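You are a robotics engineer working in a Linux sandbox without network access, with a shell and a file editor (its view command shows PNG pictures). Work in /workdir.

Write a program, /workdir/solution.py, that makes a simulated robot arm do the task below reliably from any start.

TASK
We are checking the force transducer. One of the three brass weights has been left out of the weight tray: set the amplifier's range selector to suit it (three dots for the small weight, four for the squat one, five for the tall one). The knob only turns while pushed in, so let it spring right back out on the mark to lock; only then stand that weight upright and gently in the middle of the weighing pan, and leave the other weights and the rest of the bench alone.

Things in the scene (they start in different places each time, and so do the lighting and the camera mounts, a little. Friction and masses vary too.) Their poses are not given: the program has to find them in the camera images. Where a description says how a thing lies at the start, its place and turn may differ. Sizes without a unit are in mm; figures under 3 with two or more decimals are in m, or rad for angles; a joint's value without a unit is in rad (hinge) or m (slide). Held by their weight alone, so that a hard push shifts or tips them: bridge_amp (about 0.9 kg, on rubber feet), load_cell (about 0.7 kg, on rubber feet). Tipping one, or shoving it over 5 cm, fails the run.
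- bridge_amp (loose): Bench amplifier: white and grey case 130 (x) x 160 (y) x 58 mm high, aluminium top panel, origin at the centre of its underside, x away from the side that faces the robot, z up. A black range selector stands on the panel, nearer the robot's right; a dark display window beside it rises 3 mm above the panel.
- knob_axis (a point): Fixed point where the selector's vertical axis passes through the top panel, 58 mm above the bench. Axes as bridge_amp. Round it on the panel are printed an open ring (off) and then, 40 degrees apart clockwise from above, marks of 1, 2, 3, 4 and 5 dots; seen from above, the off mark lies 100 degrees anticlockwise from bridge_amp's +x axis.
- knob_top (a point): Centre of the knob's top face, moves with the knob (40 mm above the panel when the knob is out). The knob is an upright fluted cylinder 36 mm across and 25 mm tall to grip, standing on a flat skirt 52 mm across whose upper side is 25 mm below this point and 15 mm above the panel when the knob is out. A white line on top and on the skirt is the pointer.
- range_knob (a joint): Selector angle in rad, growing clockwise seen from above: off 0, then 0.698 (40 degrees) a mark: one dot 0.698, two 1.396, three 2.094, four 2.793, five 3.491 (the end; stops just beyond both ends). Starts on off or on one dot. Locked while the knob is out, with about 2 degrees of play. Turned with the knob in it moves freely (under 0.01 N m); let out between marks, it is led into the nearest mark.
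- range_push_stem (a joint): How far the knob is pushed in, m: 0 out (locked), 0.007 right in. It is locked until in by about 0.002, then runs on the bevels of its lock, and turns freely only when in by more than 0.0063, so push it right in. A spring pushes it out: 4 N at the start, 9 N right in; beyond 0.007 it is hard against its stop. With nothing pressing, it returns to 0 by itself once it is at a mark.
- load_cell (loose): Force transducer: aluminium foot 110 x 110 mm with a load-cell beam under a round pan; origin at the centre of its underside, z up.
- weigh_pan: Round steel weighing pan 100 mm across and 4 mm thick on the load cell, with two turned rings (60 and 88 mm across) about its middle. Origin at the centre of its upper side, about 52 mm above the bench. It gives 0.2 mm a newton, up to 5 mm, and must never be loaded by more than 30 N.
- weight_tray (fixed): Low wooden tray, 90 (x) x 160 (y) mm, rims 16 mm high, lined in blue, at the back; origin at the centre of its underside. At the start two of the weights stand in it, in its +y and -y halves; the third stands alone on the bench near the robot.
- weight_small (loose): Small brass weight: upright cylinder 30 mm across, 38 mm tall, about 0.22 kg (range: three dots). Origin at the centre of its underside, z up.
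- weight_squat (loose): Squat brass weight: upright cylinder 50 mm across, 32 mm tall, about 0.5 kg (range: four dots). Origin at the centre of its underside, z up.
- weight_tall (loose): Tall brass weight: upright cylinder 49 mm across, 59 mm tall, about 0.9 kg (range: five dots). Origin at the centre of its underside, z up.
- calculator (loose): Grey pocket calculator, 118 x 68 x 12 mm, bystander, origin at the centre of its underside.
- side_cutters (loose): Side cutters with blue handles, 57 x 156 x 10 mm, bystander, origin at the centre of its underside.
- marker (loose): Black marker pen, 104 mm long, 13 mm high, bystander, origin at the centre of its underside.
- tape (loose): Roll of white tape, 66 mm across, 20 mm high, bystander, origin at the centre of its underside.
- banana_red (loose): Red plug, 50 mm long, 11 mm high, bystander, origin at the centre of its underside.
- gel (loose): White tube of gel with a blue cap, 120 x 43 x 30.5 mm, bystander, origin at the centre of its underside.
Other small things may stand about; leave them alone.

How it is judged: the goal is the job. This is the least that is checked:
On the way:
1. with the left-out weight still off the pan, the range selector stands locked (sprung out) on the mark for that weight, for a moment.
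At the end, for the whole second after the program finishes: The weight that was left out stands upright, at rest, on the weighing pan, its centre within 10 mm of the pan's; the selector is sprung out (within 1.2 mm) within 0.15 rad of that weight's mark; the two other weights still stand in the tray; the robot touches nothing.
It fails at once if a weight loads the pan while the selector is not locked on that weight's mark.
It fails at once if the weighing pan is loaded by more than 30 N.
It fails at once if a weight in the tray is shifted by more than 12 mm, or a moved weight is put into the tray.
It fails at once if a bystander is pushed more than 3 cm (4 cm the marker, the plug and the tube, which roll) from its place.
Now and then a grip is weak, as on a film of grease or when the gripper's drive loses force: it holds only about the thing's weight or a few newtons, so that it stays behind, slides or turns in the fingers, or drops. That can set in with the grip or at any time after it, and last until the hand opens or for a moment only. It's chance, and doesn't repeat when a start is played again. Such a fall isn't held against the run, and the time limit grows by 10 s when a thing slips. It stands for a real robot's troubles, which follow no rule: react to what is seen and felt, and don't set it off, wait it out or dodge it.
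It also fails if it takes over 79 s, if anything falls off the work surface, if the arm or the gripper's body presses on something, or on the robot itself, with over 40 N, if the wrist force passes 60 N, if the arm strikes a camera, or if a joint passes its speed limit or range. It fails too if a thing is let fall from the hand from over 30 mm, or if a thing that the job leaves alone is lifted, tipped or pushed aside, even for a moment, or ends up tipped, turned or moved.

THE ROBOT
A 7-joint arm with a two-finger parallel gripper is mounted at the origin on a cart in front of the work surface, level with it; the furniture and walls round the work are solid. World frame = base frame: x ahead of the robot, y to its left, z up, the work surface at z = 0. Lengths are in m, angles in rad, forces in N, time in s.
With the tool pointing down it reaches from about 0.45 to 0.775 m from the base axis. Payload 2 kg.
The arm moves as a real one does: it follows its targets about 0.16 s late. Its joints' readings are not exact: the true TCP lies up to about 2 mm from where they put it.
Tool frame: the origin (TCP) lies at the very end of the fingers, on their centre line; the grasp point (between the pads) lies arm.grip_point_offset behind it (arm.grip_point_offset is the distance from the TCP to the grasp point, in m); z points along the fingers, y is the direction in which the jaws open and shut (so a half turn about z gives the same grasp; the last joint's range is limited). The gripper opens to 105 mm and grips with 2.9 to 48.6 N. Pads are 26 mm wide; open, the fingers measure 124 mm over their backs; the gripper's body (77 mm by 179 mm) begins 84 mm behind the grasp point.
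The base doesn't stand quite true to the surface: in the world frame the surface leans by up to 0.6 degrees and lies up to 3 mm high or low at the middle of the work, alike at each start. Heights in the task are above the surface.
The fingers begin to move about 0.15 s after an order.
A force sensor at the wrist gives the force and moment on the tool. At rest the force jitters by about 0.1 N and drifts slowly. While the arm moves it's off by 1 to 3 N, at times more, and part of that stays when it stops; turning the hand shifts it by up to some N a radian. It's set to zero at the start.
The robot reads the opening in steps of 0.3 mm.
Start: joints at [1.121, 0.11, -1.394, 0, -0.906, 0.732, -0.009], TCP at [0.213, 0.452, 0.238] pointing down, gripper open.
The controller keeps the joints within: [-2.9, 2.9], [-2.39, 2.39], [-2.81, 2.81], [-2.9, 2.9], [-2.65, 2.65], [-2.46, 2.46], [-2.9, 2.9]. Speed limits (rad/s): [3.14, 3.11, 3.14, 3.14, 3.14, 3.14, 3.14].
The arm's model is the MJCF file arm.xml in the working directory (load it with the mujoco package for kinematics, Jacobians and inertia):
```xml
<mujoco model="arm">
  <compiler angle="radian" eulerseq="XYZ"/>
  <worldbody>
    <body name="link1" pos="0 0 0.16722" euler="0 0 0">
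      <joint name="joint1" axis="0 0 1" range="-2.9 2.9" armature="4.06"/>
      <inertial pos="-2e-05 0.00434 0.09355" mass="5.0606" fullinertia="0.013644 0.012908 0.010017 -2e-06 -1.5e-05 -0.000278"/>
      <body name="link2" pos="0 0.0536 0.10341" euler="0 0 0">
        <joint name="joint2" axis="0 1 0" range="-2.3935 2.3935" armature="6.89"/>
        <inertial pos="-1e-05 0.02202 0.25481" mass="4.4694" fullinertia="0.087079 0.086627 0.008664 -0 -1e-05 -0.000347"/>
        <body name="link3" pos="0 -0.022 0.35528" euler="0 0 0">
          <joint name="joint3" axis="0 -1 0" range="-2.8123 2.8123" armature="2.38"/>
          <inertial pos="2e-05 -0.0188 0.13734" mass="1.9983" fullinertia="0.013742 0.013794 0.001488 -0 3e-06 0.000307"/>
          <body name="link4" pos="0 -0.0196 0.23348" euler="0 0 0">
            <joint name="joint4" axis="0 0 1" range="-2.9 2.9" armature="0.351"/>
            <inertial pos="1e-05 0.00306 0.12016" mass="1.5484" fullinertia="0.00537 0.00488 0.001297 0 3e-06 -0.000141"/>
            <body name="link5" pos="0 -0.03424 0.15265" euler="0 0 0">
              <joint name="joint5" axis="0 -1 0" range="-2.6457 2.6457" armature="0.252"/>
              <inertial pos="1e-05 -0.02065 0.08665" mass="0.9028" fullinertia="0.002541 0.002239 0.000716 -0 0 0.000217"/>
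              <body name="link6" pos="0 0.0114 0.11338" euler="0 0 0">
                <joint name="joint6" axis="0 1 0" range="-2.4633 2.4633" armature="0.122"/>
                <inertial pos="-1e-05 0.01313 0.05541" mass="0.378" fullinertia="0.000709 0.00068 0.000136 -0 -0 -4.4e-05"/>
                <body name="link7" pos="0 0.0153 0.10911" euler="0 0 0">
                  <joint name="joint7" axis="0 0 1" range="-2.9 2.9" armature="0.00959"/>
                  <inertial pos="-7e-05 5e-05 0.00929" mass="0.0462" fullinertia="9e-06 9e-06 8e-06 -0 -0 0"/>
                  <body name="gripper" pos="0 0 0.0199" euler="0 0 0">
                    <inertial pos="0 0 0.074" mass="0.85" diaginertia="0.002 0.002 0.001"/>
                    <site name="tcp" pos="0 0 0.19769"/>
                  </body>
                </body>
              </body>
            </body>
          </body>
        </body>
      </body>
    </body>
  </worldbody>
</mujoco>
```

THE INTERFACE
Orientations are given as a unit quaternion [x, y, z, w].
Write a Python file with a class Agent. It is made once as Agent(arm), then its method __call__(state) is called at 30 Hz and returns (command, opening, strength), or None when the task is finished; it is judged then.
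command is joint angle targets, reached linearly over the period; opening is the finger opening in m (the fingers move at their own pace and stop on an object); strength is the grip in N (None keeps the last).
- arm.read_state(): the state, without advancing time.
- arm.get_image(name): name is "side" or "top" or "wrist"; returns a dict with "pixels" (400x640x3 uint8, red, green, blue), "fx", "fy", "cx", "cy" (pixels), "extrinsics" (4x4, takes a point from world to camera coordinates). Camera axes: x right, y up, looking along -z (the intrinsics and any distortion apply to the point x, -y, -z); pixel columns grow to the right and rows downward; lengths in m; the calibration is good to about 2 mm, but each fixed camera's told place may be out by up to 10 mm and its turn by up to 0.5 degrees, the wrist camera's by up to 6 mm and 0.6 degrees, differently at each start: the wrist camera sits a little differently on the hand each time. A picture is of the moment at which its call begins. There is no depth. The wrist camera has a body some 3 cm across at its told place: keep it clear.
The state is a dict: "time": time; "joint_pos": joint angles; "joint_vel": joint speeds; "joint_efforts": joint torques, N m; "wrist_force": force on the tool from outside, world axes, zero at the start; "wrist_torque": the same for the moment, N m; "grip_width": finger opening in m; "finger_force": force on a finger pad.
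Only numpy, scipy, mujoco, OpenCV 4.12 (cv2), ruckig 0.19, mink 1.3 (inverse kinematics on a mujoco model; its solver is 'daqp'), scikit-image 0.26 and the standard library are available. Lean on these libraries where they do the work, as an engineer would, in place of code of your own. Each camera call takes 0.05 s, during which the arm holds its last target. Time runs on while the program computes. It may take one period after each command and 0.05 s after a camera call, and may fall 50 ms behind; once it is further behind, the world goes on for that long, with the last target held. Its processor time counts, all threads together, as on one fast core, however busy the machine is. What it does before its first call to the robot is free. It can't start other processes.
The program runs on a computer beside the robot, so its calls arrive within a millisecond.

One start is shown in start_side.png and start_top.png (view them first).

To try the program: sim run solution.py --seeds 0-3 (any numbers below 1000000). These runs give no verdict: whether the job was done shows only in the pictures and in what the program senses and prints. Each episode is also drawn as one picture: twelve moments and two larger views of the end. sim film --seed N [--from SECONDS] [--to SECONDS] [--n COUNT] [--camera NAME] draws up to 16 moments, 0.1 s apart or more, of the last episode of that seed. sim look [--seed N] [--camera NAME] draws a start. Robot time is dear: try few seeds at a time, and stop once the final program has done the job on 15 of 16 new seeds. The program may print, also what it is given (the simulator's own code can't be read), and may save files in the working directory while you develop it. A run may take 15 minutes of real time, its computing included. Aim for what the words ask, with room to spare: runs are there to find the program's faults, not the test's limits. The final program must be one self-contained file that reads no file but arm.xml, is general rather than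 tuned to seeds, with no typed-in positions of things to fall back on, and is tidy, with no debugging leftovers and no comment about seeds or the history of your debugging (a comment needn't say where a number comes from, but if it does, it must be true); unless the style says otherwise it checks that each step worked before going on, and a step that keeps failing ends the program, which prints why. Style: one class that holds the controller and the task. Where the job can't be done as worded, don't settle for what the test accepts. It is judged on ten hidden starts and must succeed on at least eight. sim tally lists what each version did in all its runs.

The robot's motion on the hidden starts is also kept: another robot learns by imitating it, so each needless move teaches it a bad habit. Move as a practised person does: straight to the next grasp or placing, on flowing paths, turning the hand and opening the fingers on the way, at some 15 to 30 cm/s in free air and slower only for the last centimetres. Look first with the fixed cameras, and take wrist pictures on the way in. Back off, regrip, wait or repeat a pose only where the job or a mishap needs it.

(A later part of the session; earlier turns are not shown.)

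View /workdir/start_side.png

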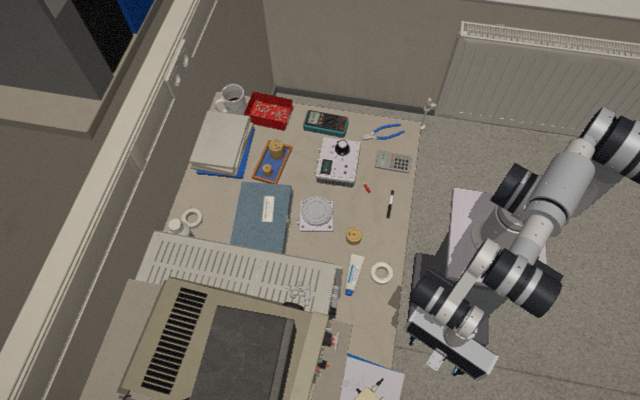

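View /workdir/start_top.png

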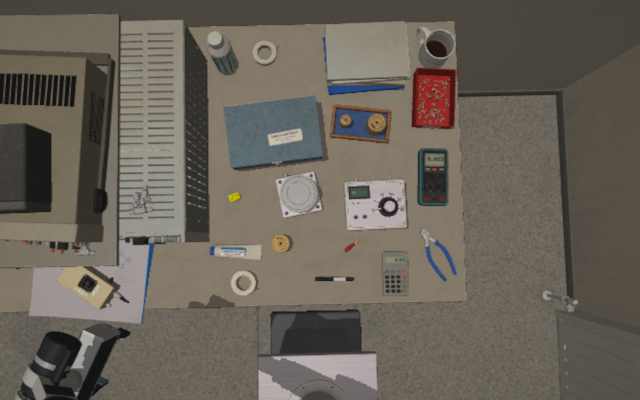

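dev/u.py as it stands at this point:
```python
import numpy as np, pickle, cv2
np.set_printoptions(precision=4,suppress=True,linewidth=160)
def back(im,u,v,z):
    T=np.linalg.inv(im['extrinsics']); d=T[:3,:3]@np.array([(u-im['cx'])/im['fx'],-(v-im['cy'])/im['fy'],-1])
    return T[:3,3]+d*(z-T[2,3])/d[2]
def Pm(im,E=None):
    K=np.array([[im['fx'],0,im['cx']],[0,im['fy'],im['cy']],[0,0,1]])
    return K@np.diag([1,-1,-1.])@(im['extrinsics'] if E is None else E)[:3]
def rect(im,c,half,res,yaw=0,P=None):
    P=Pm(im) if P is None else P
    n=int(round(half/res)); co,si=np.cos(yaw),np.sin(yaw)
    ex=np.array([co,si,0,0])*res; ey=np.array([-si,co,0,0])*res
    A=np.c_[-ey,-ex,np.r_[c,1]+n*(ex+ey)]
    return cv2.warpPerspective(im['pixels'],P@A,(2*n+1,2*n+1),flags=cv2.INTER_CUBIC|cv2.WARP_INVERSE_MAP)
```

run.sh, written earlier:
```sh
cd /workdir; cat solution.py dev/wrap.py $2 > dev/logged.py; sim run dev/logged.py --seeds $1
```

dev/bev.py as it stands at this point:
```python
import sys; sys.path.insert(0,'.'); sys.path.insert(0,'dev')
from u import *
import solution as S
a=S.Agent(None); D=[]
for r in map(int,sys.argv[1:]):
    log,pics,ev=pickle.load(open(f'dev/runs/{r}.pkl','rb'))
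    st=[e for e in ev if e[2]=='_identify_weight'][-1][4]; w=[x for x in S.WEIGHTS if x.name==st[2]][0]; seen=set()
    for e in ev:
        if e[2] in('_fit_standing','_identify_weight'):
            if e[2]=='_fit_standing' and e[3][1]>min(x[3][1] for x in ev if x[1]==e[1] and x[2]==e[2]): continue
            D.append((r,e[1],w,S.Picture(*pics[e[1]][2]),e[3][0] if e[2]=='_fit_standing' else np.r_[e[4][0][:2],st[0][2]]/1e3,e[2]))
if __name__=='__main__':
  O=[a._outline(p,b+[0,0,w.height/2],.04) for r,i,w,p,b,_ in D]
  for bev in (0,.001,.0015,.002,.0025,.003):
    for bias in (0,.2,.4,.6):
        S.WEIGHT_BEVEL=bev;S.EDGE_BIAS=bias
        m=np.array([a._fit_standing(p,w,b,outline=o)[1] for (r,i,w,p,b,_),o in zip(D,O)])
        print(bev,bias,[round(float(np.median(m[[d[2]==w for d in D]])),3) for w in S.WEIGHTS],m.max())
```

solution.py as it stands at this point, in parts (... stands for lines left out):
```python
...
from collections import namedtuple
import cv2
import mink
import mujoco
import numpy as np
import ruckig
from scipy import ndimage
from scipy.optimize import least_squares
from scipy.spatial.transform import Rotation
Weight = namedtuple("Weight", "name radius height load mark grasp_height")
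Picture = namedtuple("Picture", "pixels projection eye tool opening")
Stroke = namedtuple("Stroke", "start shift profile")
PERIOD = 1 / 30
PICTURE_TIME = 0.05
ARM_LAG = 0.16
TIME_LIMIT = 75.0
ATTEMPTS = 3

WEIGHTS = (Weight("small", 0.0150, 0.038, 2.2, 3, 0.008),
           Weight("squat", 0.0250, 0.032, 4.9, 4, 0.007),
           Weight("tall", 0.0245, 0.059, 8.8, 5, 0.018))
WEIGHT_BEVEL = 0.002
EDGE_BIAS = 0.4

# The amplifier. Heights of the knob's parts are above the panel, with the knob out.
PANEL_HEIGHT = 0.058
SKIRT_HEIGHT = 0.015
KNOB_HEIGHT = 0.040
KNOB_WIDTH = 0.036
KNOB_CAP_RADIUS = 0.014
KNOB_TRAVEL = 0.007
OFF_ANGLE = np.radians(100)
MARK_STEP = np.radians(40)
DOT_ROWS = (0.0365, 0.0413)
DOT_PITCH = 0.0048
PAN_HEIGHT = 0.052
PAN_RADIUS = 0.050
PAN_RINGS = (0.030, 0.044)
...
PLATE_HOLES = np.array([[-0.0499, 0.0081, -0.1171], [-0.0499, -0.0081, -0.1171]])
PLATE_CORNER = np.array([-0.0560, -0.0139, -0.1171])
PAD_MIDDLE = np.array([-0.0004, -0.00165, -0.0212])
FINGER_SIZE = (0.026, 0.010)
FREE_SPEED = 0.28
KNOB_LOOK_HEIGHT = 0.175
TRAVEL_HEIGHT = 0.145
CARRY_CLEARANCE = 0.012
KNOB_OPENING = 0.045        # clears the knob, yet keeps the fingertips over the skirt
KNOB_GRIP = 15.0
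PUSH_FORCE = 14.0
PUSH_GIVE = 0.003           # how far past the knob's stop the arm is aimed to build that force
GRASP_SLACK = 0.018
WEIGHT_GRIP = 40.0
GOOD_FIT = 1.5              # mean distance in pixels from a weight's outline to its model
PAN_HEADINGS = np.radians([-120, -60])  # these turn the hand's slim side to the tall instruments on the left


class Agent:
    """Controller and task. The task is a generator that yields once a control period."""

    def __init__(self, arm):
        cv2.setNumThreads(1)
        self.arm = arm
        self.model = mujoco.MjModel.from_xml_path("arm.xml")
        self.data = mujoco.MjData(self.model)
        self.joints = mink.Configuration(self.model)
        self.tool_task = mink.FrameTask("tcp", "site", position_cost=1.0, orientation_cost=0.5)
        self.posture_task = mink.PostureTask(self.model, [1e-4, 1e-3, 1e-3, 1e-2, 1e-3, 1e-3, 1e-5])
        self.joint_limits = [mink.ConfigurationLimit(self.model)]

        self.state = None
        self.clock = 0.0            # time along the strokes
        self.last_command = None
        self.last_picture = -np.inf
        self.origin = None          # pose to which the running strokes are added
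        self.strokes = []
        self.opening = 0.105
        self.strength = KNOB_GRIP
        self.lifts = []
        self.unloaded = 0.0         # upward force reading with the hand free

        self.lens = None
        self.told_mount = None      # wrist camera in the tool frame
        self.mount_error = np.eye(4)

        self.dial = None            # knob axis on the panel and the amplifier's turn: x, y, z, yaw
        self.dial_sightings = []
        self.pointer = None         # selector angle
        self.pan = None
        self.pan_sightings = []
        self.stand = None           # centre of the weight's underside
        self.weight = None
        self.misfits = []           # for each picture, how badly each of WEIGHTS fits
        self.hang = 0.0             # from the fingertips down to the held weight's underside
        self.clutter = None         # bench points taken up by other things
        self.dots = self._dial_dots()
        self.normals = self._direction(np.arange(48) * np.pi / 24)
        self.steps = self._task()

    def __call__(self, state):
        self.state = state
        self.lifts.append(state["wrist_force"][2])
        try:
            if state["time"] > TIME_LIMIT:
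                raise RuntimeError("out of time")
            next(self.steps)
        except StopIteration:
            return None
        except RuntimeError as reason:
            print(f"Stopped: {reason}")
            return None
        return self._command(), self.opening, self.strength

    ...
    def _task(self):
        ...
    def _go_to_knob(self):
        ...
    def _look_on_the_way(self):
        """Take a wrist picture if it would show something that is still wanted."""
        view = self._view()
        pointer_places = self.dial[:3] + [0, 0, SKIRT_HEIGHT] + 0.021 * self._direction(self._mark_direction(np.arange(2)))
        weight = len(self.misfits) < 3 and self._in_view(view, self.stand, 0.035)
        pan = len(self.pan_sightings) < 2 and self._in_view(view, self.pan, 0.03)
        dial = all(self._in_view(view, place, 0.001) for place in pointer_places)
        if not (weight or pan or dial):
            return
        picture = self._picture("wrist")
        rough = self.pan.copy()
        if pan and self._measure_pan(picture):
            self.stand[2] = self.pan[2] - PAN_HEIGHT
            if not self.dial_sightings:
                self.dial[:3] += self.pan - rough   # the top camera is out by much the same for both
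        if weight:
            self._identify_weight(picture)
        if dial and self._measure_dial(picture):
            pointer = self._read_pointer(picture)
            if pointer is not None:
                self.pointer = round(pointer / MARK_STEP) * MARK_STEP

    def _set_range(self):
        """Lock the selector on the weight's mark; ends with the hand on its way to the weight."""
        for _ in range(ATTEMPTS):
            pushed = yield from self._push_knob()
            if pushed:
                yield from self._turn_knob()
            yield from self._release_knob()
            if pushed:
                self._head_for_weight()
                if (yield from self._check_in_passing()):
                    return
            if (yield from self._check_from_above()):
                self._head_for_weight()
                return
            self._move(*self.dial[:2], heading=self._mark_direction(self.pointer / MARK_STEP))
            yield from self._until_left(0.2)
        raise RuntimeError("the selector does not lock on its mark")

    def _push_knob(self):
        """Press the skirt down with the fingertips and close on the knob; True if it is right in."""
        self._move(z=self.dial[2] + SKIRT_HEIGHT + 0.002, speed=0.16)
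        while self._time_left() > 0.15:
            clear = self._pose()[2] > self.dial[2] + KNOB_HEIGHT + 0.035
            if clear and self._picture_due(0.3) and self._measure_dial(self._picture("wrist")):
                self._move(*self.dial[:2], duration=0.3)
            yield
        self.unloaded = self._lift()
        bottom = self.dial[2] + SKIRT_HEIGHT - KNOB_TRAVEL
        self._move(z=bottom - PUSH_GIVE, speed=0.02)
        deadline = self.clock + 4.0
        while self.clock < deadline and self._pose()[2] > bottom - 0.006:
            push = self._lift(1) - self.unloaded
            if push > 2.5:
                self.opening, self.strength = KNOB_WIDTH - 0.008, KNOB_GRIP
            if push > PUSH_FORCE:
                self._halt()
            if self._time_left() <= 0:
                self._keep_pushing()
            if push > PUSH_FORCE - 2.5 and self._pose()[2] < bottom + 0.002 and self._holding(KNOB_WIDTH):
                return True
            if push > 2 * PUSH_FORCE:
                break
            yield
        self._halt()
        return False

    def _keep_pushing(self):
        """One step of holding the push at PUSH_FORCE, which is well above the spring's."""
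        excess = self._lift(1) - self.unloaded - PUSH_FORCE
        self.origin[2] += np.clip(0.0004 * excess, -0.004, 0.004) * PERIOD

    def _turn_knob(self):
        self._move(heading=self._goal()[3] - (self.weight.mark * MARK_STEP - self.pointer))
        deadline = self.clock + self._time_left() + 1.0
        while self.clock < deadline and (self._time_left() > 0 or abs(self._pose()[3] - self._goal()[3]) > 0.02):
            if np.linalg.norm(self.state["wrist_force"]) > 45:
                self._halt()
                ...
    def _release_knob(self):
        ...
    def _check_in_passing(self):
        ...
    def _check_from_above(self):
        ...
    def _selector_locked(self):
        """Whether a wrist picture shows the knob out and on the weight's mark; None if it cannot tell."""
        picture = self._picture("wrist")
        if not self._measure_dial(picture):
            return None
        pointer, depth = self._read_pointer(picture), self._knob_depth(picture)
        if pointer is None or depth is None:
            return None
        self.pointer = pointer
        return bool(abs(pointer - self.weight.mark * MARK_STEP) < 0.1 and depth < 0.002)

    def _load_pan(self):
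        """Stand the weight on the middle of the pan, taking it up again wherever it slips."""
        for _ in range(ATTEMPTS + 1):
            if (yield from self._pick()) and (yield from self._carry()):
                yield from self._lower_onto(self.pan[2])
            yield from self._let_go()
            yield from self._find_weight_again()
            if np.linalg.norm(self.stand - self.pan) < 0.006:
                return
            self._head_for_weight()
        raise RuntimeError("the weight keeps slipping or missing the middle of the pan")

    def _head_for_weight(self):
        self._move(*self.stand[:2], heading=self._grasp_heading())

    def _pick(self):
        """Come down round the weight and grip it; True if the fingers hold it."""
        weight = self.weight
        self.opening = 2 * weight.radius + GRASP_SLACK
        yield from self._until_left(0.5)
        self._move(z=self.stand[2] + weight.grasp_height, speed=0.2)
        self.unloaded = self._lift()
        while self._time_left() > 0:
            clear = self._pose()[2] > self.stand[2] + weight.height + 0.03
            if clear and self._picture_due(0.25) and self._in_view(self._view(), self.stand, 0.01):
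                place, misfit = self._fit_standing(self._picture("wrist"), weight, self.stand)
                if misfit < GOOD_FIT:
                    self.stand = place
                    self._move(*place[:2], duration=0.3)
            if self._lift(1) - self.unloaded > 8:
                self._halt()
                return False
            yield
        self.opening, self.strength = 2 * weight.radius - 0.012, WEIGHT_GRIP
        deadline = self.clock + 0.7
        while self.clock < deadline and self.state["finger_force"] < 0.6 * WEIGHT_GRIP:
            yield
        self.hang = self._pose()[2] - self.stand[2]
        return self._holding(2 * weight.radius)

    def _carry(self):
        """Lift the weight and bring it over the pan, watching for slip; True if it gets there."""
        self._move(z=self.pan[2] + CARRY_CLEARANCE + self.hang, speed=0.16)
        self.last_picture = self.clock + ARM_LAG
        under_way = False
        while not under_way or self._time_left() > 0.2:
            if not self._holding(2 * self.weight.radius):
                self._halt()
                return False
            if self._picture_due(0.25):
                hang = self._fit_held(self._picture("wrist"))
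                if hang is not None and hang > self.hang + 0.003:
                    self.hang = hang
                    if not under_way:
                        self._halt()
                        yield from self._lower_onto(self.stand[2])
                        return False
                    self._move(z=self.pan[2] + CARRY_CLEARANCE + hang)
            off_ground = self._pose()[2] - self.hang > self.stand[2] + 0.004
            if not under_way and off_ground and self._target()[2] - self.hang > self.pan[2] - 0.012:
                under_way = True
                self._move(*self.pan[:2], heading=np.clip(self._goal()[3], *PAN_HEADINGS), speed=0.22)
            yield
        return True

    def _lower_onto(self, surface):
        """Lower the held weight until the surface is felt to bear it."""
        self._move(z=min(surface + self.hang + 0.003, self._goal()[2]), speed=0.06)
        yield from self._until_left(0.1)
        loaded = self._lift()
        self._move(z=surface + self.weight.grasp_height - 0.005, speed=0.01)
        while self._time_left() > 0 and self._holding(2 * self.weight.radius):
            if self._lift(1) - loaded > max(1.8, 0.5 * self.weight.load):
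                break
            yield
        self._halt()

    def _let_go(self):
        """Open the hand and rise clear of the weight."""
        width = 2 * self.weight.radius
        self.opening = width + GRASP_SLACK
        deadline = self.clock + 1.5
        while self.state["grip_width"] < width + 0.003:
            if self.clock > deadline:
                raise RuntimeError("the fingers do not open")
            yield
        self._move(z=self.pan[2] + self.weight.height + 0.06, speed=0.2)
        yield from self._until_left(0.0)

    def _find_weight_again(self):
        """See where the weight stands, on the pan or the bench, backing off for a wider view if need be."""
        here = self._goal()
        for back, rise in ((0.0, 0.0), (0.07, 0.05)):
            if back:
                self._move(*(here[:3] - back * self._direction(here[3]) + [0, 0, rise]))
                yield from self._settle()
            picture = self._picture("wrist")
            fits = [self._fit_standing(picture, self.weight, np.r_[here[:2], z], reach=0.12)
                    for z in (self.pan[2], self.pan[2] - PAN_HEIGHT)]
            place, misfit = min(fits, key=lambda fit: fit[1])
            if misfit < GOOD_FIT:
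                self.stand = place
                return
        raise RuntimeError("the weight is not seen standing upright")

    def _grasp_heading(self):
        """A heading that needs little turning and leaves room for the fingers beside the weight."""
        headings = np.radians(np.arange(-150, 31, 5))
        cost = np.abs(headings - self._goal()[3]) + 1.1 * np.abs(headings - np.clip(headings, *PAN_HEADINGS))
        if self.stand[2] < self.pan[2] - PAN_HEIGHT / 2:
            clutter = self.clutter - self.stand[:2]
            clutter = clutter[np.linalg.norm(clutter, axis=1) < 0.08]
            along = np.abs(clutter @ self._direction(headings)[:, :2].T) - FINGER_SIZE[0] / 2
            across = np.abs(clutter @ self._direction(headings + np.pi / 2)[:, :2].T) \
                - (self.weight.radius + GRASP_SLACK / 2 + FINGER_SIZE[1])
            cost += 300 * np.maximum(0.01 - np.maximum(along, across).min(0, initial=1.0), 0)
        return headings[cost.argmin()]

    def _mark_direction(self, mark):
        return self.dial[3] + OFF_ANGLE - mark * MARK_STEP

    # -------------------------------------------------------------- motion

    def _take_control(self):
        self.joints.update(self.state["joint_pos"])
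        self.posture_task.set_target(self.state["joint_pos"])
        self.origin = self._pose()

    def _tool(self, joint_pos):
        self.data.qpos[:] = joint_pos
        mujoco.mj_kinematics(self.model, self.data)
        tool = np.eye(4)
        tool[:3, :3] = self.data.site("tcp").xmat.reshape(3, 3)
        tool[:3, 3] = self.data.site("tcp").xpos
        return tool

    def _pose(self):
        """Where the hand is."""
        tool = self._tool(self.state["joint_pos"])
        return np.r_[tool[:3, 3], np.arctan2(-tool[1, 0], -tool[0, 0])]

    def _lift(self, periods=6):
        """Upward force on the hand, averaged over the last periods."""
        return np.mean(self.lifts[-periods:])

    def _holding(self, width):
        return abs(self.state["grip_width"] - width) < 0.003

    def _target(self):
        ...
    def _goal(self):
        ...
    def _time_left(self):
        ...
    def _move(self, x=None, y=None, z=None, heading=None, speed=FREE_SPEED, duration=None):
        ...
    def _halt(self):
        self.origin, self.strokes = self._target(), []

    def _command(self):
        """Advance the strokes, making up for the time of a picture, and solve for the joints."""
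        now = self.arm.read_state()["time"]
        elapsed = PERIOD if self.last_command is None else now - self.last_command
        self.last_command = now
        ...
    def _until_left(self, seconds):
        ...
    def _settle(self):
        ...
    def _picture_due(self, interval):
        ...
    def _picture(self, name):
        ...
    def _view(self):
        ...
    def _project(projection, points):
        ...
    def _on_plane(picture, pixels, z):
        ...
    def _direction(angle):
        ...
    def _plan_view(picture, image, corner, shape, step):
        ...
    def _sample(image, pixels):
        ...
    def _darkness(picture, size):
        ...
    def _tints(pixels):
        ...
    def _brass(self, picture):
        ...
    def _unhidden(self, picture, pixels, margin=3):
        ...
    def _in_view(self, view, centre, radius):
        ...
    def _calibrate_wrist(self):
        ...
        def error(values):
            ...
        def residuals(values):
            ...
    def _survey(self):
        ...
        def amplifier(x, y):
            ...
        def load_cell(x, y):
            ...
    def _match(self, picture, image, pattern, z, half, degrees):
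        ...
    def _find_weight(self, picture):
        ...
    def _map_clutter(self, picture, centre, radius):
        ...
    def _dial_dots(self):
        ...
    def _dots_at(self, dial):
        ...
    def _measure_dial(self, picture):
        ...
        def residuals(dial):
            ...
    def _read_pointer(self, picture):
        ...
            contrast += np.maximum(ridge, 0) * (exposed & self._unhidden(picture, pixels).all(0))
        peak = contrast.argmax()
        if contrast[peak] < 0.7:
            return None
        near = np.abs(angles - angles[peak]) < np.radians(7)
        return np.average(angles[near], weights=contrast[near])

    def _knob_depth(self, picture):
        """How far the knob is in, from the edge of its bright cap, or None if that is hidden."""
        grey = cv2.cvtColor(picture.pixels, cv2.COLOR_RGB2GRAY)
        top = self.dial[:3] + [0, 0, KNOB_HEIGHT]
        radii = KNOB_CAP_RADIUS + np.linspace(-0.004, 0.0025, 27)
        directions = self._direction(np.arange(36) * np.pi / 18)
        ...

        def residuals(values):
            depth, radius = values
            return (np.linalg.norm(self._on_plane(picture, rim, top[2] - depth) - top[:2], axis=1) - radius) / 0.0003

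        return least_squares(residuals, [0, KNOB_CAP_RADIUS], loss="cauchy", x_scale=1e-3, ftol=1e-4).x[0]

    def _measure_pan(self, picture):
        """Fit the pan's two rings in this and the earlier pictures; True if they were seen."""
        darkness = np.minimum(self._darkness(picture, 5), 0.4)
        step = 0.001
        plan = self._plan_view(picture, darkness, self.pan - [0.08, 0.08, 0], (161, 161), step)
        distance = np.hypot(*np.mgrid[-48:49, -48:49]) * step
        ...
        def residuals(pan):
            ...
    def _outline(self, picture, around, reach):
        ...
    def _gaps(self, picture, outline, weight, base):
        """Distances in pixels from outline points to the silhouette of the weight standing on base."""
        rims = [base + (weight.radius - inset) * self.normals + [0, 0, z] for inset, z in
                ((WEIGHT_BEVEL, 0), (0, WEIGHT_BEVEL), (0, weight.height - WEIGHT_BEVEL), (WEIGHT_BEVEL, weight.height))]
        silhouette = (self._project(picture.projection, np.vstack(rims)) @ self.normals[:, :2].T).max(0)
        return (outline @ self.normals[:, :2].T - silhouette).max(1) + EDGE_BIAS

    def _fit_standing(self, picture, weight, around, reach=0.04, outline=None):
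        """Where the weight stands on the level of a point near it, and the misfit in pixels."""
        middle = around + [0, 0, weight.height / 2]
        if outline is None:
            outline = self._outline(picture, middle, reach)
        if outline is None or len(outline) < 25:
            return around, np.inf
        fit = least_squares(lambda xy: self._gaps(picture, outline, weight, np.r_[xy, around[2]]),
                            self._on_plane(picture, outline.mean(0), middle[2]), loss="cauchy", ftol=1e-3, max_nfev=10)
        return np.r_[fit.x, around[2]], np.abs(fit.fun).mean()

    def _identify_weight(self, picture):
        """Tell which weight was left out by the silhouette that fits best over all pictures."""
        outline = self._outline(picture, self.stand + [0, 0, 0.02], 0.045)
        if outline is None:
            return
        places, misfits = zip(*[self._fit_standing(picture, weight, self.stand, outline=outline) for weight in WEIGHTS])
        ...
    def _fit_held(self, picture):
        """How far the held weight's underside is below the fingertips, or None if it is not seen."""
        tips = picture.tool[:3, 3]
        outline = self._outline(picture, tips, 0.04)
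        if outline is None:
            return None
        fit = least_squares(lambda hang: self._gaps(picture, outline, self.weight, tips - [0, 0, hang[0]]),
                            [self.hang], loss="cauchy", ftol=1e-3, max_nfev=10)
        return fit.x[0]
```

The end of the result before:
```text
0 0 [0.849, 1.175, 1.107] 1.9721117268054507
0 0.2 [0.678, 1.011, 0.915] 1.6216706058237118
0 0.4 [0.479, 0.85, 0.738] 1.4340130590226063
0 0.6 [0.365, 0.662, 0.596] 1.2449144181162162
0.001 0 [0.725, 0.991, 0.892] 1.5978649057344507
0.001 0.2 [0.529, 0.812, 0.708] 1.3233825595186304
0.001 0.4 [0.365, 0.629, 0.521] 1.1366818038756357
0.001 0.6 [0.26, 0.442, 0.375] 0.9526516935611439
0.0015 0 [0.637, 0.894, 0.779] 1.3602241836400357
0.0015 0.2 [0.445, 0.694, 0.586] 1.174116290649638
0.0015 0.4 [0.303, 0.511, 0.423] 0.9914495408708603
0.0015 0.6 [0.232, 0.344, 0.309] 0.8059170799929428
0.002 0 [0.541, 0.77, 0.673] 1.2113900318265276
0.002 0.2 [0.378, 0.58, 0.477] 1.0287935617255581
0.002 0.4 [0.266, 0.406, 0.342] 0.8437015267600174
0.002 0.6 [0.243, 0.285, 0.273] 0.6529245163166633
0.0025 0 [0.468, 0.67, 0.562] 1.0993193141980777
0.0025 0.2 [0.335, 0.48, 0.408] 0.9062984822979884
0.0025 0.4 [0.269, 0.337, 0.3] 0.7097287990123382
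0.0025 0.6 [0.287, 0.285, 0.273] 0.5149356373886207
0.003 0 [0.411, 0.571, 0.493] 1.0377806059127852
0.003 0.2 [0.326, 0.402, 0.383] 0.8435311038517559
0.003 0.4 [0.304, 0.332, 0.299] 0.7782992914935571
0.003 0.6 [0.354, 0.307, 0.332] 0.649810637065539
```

```bash
cd /workdir; python - <<'E'
s=open('solution.py').read()
s=s.replace("WEIGHT_BEVEL = 0.002\nEDGE_BIAS = 0.4\n","WEIGHT_BEVEL = 0.0025\n").replace("silhouette).max(1) + EDGE_BIAS","silhouette).max(1) + 0.5    # outline pixels lie just inside")
s=s.replace("GOOD_FIT = 1.5 ","GOOD_FIT = 1.0 ")
a=s.index("    def _load_pan(self):"); b=s.index("    def _grasp_heading(self")
s=s[:a]+'''    def _load_pan(self):
        """Stand the weight on the middle of the pan, taking it up again wherever it slips."""
        for _ in range(ATTEMPTS + 1):
            surface = self.stand[2]
            if (yield from self._pick()):
                if (yield from self._lift_weight()):
                    surface = self.pan[2]
                    yield from self._carry()
                yield from self._lower_onto(surface)
            yield from self._let_go(surface)
            yield from self._find_weight_again()
            if np.linalg.norm(self.stand - self.pan) < 0.006:
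                return
            print("The weight slipped or is off the middle of the pan; taking it up again.")
            self._head_for_weight()
        raise RuntimeError("the weight keeps slipping or missing the middle of the pan")

    def _head_for_weight(self):
        self._move(*self.stand[:2], heading=self._grasp_heading())

    def _pick(self):
        """Come down round the weight and grip it; True if the grip is firm."""
        weight = self.weight
        self.opening = 2 * weight.radius + GRASP_SLACK
        yield from self._until_left(0.5)
        self._move(z=self.stand[2] + weight.grasp_height, speed=0.2)
        self.unloaded = self._upward_force()
        while self._time_left() > 0:
            clear = self._pose()[2] > self.stand[2] + weight.height + 0.03
            if clear and self._picture_due(0.25) and self._in_view(self._view(), self.stand, 0.01):
                place, misfit = self._fit_standing(self._picture("wrist"), weight, self.stand)
                if misfit < GOOD_FIT:
                    self.stand = place
                    self._move(*place[:2], duration=0.3)
            if self._upward_force(1) - self.unloaded > 8:
                self._yield_to_contact()
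                return False
            yield
        for _ in range(2):
            self.opening, self.strength = 2 * weight.radius - 0.012, WEIGHT_GRIP
            deadline = self.clock + 0.6
            while self.clock < deadline:
                if self._holding_weight() and self._firm():
                    self.hang = self._pose()[2] - self.stand[2]
                    return True
                yield
            yield from self._open_fingers()
        return False

    def _holding_weight(self):
        return self._holding(2 * self.weight.radius)

    def _firm(self):
        return self.state["finger_force"] > 0.6 * WEIGHT_GRIP

    def _lift_weight(self):
        """Lift the weight; True once it hangs well in the fingers, high enough to go on."""
        self._move(z=self.pan[2] + CARRY_CLEARANCE + self.hang, speed=0.16)
        self.last_picture = self.clock + ARM_LAG
        while self._holding_weight() and self._firm():
            if self._picture_due(0.25) and self._has_slid():
                break
            felt = self._upward_force(3) - self.unloaded < -0.6 * self.weight.load
            off_ground = self._pose()[2] - self.hang > self.stand[2] + 0.004
            high = self._target()[2] - self.hang > self.pan[2] - 0.012
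            if off_ground and high and (felt or self._time_left() <= 0):
                return True
            yield
        self._halt()
        deadline = self.clock + 2 * ARM_LAG
        while self.clock < deadline and self._holding_weight():
            yield
        if self._holding_weight():
            self._has_slid()
        return False

    def _carry(self):
        """Bring the weight over the pan, rising by as much as it slides down in the fingers."""
        self._move(*self.pan[:2], heading=np.clip(self._goal()[3], *PAN_HEADINGS), speed=0.22)
        while self._time_left() > 0.2 and self._holding_weight():
            if self._picture_due(0.25) and self._has_slid():
                self._move(z=self.pan[2] + CARRY_CLEARANCE + self.hang)
            yield

    def _has_slid(self):
        """Look at the held weight; True if it hangs lower than it did."""
        hang = self._fit_held(self._picture("wrist"))
        if hang is None or hang < self.hang + 0.003:
            return False
        self.hang = hang
        return True

    def _lower_onto(self, surface):
        """Lower the weight until the surface is felt to bear it, or it is out of the fingers."""
        if not self._holding_weight():
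            self._halt()
            return
        loaded = self._upward_force()
        self._move(z=min(surface + self.hang + 0.003, self._goal()[2]), speed=0.03)
        creeping = False
        while self._holding_weight() and (not creeping or self._time_left() > 0):
            if not creeping and self._time_left() < 0.1:
                creeping, loaded = True, self._upward_force()
                self._move(z=surface + self.weight.grasp_height - 0.005, speed=0.01)
            if self._upward_force(1) - loaded > max(1.8 if creeping else 4.0, 0.5 * self.weight.load):
                break
            yield
        self._yield_to_contact()

    def _open_fingers(self):
        width = 2 * self.weight.radius
        self.opening = width + GRASP_SLACK
        deadline = self.clock + 1.5
        while self.state["grip_width"] < width + 0.003:
            if self.clock > deadline:
                raise RuntimeError("the fingers do not open")
            yield

    def _let_go(self, surface):
        """Open the hand and rise clear of a weight that stands on the surface."""
        if self._holding_weight():
            yield from self._open_fingers()
        self.opening = 2 * self.weight.radius + GRASP_SLACK
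        self._move(z=surface + self.weight.height + 0.06, speed=0.2)
        yield from self._until_left(0.0)

    def _find_weight_again(self):
        """See where the weight stands, on the pan or the bench, backing off for a wider view if need be."""
        here = self._goal()
        for back, rise in ((0.0, 0.0), (0.07, 0.05)):
            if back:
                self._move(*(here[:3] - back * self._direction(here[3]) + [0, 0, rise]))
                yield from self._settle()
            picture = self._picture("wrist")
            fits = [self._fit_standing(picture, self.weight, np.r_[here[:2], z], reach=0.12)
                    for z in (self.pan[2], self.pan[2] - PAN_HEIGHT)]
            place, misfit = min(fits, key=lambda fit: fit[1])
            if misfit < GOOD_FIT:
                self.stand = place
                return
        raise RuntimeError("the weight is not seen standing upright")

'''+s[b:]
s=s.replace("self._lift(","self._upward_force(").replace("def _lift(","def _upward_force(").replace("self.lifts","self.upward_forces")
s=s.replace('''        self.origin, self.strokes = self._target(), []
''','''        self.origin, self.strokes = self._target(), []

    def _yield_to_contact(self):
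        """Halt, and take back the descent that the arm has been told of but has not yet made."""
        self._halt()
        self.origin[2] = max(self.origin[2], self._pose()[2] - 0.003)
''')
s=s.replace('''            if push > 2 * PUSH_FORCE:
                break
            yield
        self._halt()''','''            if push > 2 * PUSH_FORCE:
                break
            yield
        self._yield_to_contact()''')
s=s.replace('''ftol=1e-3, max_nfev=10)
        return fit.x[0]''','''ftol=1e-3, max_nfev=20)
        return fit.x[0] if np.median(np.abs(fit.fun)) < 2 * GOOD_FIT else None''')
open('solution.py','w').write(s)
E
cat > dev/offl.py <<'E'
from bev import *
for r,i,w,p,b,k in D:
    f=[a._fit_standing(p,x,b) for x in S.WEIGHTS]; print(r,i,w.name,k[:6],np.round([x[1] for x in f],2),np.round(f[S.WEIGHTS.index(w)][0]*1e3,1))
for r in map(int,sys.argv[1:]):
    log,pics,ev=pickle.load(open(f'dev/runs/{r}.pkl','rb')); a.weight=[d[2] for d in D if d[0]==r][0]; a.hang=a.weight.grasp_height+.001
    print(r,a.weight.name,[round(1e3*(a._fit_held(S.Picture(*pics[e[1]][2])) or -1),1) for e in ev if e[2]=='_fit_held'])
E
python dev/offl.py 0 1 2 3 4 5
```

```text
0 2 small _ident [0.27 8.96 9.87] [455.4  94.7   2.4]
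0 3 small _ident [ 0.23 10.35 10.36] [455.3  94.8   2.4]
0 4 small _ident [ 0.24 12.21 12.32] [455.1  95.1   2.4]
0 10 small _fit_s [0.27 5.   4.7 ] [455.1  96.    2.4]
0 11 small _fit_s [ 0.27 11.45 13.34] [455.2  96.3   2.4]
0 12 small _fit_s [ 0.31 17.3   9.22] [455.1  96.    2.4]
0 19 small _fit_s [ 0.28 12.54 14.44] [562.4  36.6  54.6]
1 4 small _ident [ 0.21  9.57 10.25] [430.   46.1   2.6]
1 5 small _ident [ 0.27 12.   11.63] [429.9  46.3   2.6]
1 10 small _fit_s [ 0.28 10.83 12.34] [429.5  46.7   2.6]
1 11 small _fit_s [ 0.27 10.15 10.45] [429.5  46.7   2.6]
1 16 small _fit_s [ 0.31 23.62 13.38] [571.8  84.2  54.6]
2 3 tall _ident [14.86  2.89  0.27] [448.6  93.2   2.1]
2 4 tall _ident [14.91  1.8   0.23] [448.5  93.5   2.1]
2 5 tall _ident [16.37  2.92  0.32] [448.1  93.9   2.1]
2 10 tall _fit_s [12.36  6.62  0.33] [448.4  95.    2.1]
2 11 tall _fit_s [14.07  4.33  0.25] [448.8  94.8   2.1]
2 12 tall _fit_s [15.23  3.77  0.26] [448.8  94.6   2.1]
2 17 tall _fit_s [14.47  3.04  0.48] [596.8  85.4  54.1]
3 4 squat _ident [11.16  0.28  3.33] [447.8  20.4   2.4]
3 5 squat _ident [11.74  0.25  3.42] [447.9  20.8   2.4]
3 6 squat _ident [12.34  0.28  4.3 ] [448.1  21.2   2.4]
3 11 squat _fit_s [ 6.37  0.35 11.52] [447.3  20.7   2.4]
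3 12 squat _fit_s [12.98  0.3   4.53] [447.4  20.6   2.4]
3 13 squat _fit_s [14.59  0.29  4.9 ] [447.4  20.6   2.4]
3 15 squat _fit_s [13.46  0.25  3.97] [439.5  18.5   2.4]
3 16 squat _fit_s [13.56  0.3   3.97] [439.5  18.5   2.4]
3 17 squat _fit_s [13.61  0.27  4.55] [439.6  18.4   2.4]
3 18 squat _fit_s [14.34  0.3   4.17] [439.7  18.6   2.4]
3 24 squat _fit_s [13.67  0.58  4.58] [606.5  67.5  54.4]
4 3 tall _ident [11.18  1.88  0.28] [437.7  41.9   2.3]
4 4 tall _ident [14.79  2.31  0.27] [437.6  42.2   2.3]
4 5 tall _ident [16.    2.67  0.3 ] [437.4  42.5   2.3]
4 10 tall _fit_s [18.38  8.65  0.44] [437.4  43.1   2.3]
4 11 tall _fit_s [17.98  6.74  0.27] [437.4  42.9   2.3]
4 12 tall _fit_s [18.13  5.84  0.48] [437.2  43.1   2.3]
4 14 tall _fit_s [17.2   4.07  0.23] [437.5  43.3   2.3]
4 15 tall _fit_s [16.34  3.92  0.27] [437.6  43.2   2.3]
4 16 tall _fit_s [17.8   4.37  0.22] [437.6  43.1   2.3]
4 17 tall _fit_s [19.05  5.64  0.23] [437.5  43.1   2.3]
4 19 tall _fit_s [16.02  3.9   0.24] [437.7  43.4   2.3]
4 20 tall _fit_s [16.52  3.92  0.27] [437.5  43.3   2.3]
4 21 tall _fit_s [18.35  4.77  0.27] [437.6  43.3   2.3]
4 22 tall _fit_s [24.26  6.77  0.29] [437.5  43.2   2.3]
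4 27 tall _fit_s [20.92  5.46  0.59] [561.   76.4  54.3]
4 28 tall _fit_s [16.68  2.05  0.48] [561.   76.5  54.3]
5 4 squat _ident [11.29  0.38  3.03] [451.3  44.5   2.5]
5 5 squat _ident [12.1   0.37  2.62] [451.2  44.8   2.5]
5 6 squat _ident [12.51  0.34  4.04] [451.5  45.2   2.5]
5 11 squat _fit_s [ 5.59  0.36 13.1 ] [451.   44.8   2.5]
5 12 squat _fit_s [7.13 0.22 8.76] [451.5  44.7   2.5]
5 13 squat _fit_s [10.11  0.3   7.55] [451.3  44.9   2.5]
5 18 squat _fit_s [10.2   0.45  2.29] [555.8 137.9  54.5]
5 19 squat _fit_s [14.89  0.61  3.57] [555.4 137.2  54.5]
0 small [np.float64(10.7), np.float64(10.6), np.float64(10.6), np.float64(10.3), np.float64(10.3), np.float64(10.3)]
1 small [np.float64(8.9), np.float64(9.1), np.float64(9.0), np.float64(9.2)]
2 tall [np.float64(18.7), np.float64(18.3), np.float64(18.1), np.float64(18.2)]
3 squat [np.float64(20.5), np.float64(7.1), np.float64(7.0), np.float64(6.9), np.float64(6.9), np.float64(7.0)]
4 tall [np.float64(17.9), np.float64(18.2), np.float64(17.3), np.float64(17.0), np.float64(17.0), np.float64(17.0)]
5 squat [np.float64(6.4), np.float64(6.3), np.float64(6.2), np.float64(6.3)]
```

```bash
cd /workdir; python - <<'E'
s=open('solution.py').read()
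s=s.replace('''                    self.hang = self._pose()[2] - self.stand[2]
''','''                    self.hang = self._pose()[2] - self.stand[2]
                    seen = self._fit_held(self._picture("wrist"))
                    self.hang_error = 0.0 if seen is None else np.clip(seen - self.hang, -0.004, 0.004)
''')
s=s.replace('''        if hang is None or hang < self.hang + 0.003:
            return False
        self.hang = hang
''','''        if hang is None or hang - self.hang_error < self.hang + 0.003:
            return False
        self.hang = hang - self.hang_error
''')
s=s.replace('''        self.clutter = None  ''','''        self.hang_error = 0.0       # by how much wrist pictures overstate that in this grip
        self.clutter = None  ''')
open('solution.py','w').write(s)
E
cat > dev/sum.py <<'E'
import sys; sys.path.insert(0,'dev')
from u import *
for r in sys.argv[1:]:
    log,pics,ev=pickle.load(open(f'dev/runs/{r}.pkl','rb'))
    g=lambda n:[e for e in ev if e[2]==n]
    F=lambda k:np.array([l['wrist_force'][2] for l in log if k in l['ph']]+[0])
    idn=g('_identify_weight'); pan=g('_measure_pan')[-1][4]; fs=min(g('_fit_standing')[-2:],key=lambda e:e[3][1])[3]
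    d=[e[4][0] for e in g('_measure_dial')]
    tk=[l['wrist_force'][2] for l in log if '_turn_knob' in l['ph']]
    ff=[l['finger_force'] for l in log if 'lift_w' in l['ph'] or '_carry' in l['ph']]
    print(r,f"t {log[-1]['time']:.1f}",idn[-1][4][2],len(idn),np.round(idn[-1][4][1][0],1),'pan n',len(g('_measure_pan')),'ptr',[None if e[3] is None else round(float(np.degrees(e[3])),1) for e in g('_read_pointer')],'dep',[None if e[3] is None else round(float(e[3])*1e3,1) for e in g('_knob_depth')],
      'dialΔ',np.round(d[-1]-d[2 if len(d)>3 else 1],1),f"turnF {min(tk):.1f}-{max(tk):.1f} setF {max(F('lower').max(),F('let_go').max()):.1f} ff {min(ff):.0f}",'hang',[round(float(e[3] or -1)*1e3) for e in g('_fit_held')],'err',np.round(fs[0]*1e3-pan,1),round(fs[1],2))
E
sh dev/run.sh 1-2 | grep -v drawn; sh dev/run.sh 6-11| grep -v drawn;  python dev/sum.py $(seq 6 13)
```

```text
seed 1: ran (14.55 s)
  peaks (forces smoothed over 0.04 s; joint_speed as a share of its limit): {'wrist_N': 14.55, 'joint_speed': 0.64}
  printed:
    Done: the tall weight stands on the pan, with the selector on 5 dots.
    log 7 t 13.2
seed 2: ran (14.65 s)
  peaks (forces smoothed over 0.04 s; joint_speed as a share of its limit): {'wrist_N': 15.89, 'joint_speed': 0.64}
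  printed:
    Done: the squat weight stands on the pan, with the selector on 4 dots.
    log 6 t 13.3
2 run
seed 6: ran (19.24 s, 0.09 s of it while the program computed)
  peaks (forces smoothed over 0.04 s; joint_speed as a share of its limit): {'wrist_N': 16.67, 'joint_speed': 0.64}
  printed:
    Done: the small weight stands on the pan, with the selector on 3 dots.
    log 8 t 17.8
seed 7: ran (16.87 s, 0.14 s of it while the program computed)
  peaks (forces smoothed over 0.04 s; joint_speed as a share of its limit): {'wrist_N': 16.57, 'joint_speed': 0.63}
  printed:
    The weight slipped or is off the middle of the pan; taking it up again.
    Done: the small weight stands on the pan, with the selector on 3 dots.
    log 9 t 15.4333
seed 8: ran (14.59 s, 0.06 s of it while the program computed)
  peaks (forces smoothed over 0.04 s; joint_speed as a share of its limit): {'wrist_N': 15.68, 'joint_speed': 0.64}
  printed:
    Done: the squat weight stands on the pan, with the selector on 4 dots.
    log 11 t 13.2417
seed 9: ran (15.75 s, 0.05 s of it while the program computed)
  peaks (forces smoothed over 0.04 s; joint_speed as a share of its limit): {'wrist_N': 16.31, 'joint_speed': 0.64}
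  printed:
    Done: the tall weight stands on the pan, with the selector on 5 dots.
    log 10 t 14.4
seed 10: ran (14.75 s)
  peaks (forces smoothed over 0.04 s; joint_speed as a share of its limit): {'wrist_N': 15.29, 'joint_speed': 0.64}
  printed:
    Done: the squat weight stands on the pan, with the selector on 4 dots.
    log 13 t 13.4
seed 11: ran (4.85 s)
  peaks (forces smoothed over 0.04 s; joint_speed as a share of its limit): {'wrist_N': 0.88, 'joint_speed': 0.24}
  printed:
    Stopped: the wrist camera did not find the weight and the pan
    log 12 t 3.55
6 run
6 t 13.3 squat 3 [12.3  0.3  4.3] pan n 2 ptr [0.3, 158.7] dep [-1.1] dialΔ [-0.1 -0.3 -1.1 -0.4] turnF 13.2-14.9 setF 1.6 ff 40 hang [7, 7, 7, 7, 7, 7] err [ 0.5 -0.2  0. ] 0.67
7 t 13.2 tall 3 [16.   2.7  0.3] pan n 2 ptr [38.6, 198.5] dep [-0.3] dialΔ [-0.1 -0.  -0.1 -0.5] turnF 12.8-14.5 setF 1.3 ff 34 hang [18, 18, 18, 18, 18] err [ 0.6 -0.3  0. ] 0.56
8 t 17.8 small 3 [ 0.3 10.6 11. ] pan n 2 ptr [18.7, 140.9, 140.6, 119.1] dep [4.0, 3.8, -0.1] dialΔ [-0.  -0.3  0.  -0.9] turnF 14.2-16.7 setF 4.4 ff 32 hang [9, 9, 9, 9, 9] err [0.6 0.2 0. ] 0.3
9 t 15.4 small 3 [ 0.3 10.2 12.2] pan n 2 ptr [41.8, 121.6] dep [0.2] dialΔ [ 0.1  0.2  0.6 -0.4] turnF 13.0-15.4 setF 3.8 ff 10 hang [8, 14, 9, 9, 9, 8, 9] err [0.3 0.2 0. ] 0.33
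10 t 14.4 tall 3 [16.4  3.2  0.3] pan n 2 ptr [39.6, 199.3] dep [-0.6] dialΔ [-0.1 -0.1 -0.4 -0.6] turnF 11.9-14.4 setF 1.1 ff 34 hang [19, 19, 19, 19, 19] err [ 0.3 -0.6  0. ] 0.68
11 t 13.2 squat 3 [12.   0.5  4.2] pan n 2 ptr [1.4, 161.1] dep [-1.3] dialΔ [-0.  -0.3 -1.1 -0.5] turnF 12.7-14.4 setF 2.3 ff 40 hang [7, 8, 8, 8, 8, 8] err [ 0.6 -0.2  0. ] 0.66
Traceback (most recent call last):
  File "/workdir/dev/sum.py", line 7, in <module>
    idn=g('_identify_weight'); pan=g('_measure_pan')[-1][4]; fs=min(g('_fit_standing')[-2:],key=lambda e:e[3][1])[3]
                                                                ~~~^^^^^^^^^^^^^^^^^^^^^^^^^^^^^^^^^^^^^^^^^^^^^^
ValueError: min() iterable argument is empty
```

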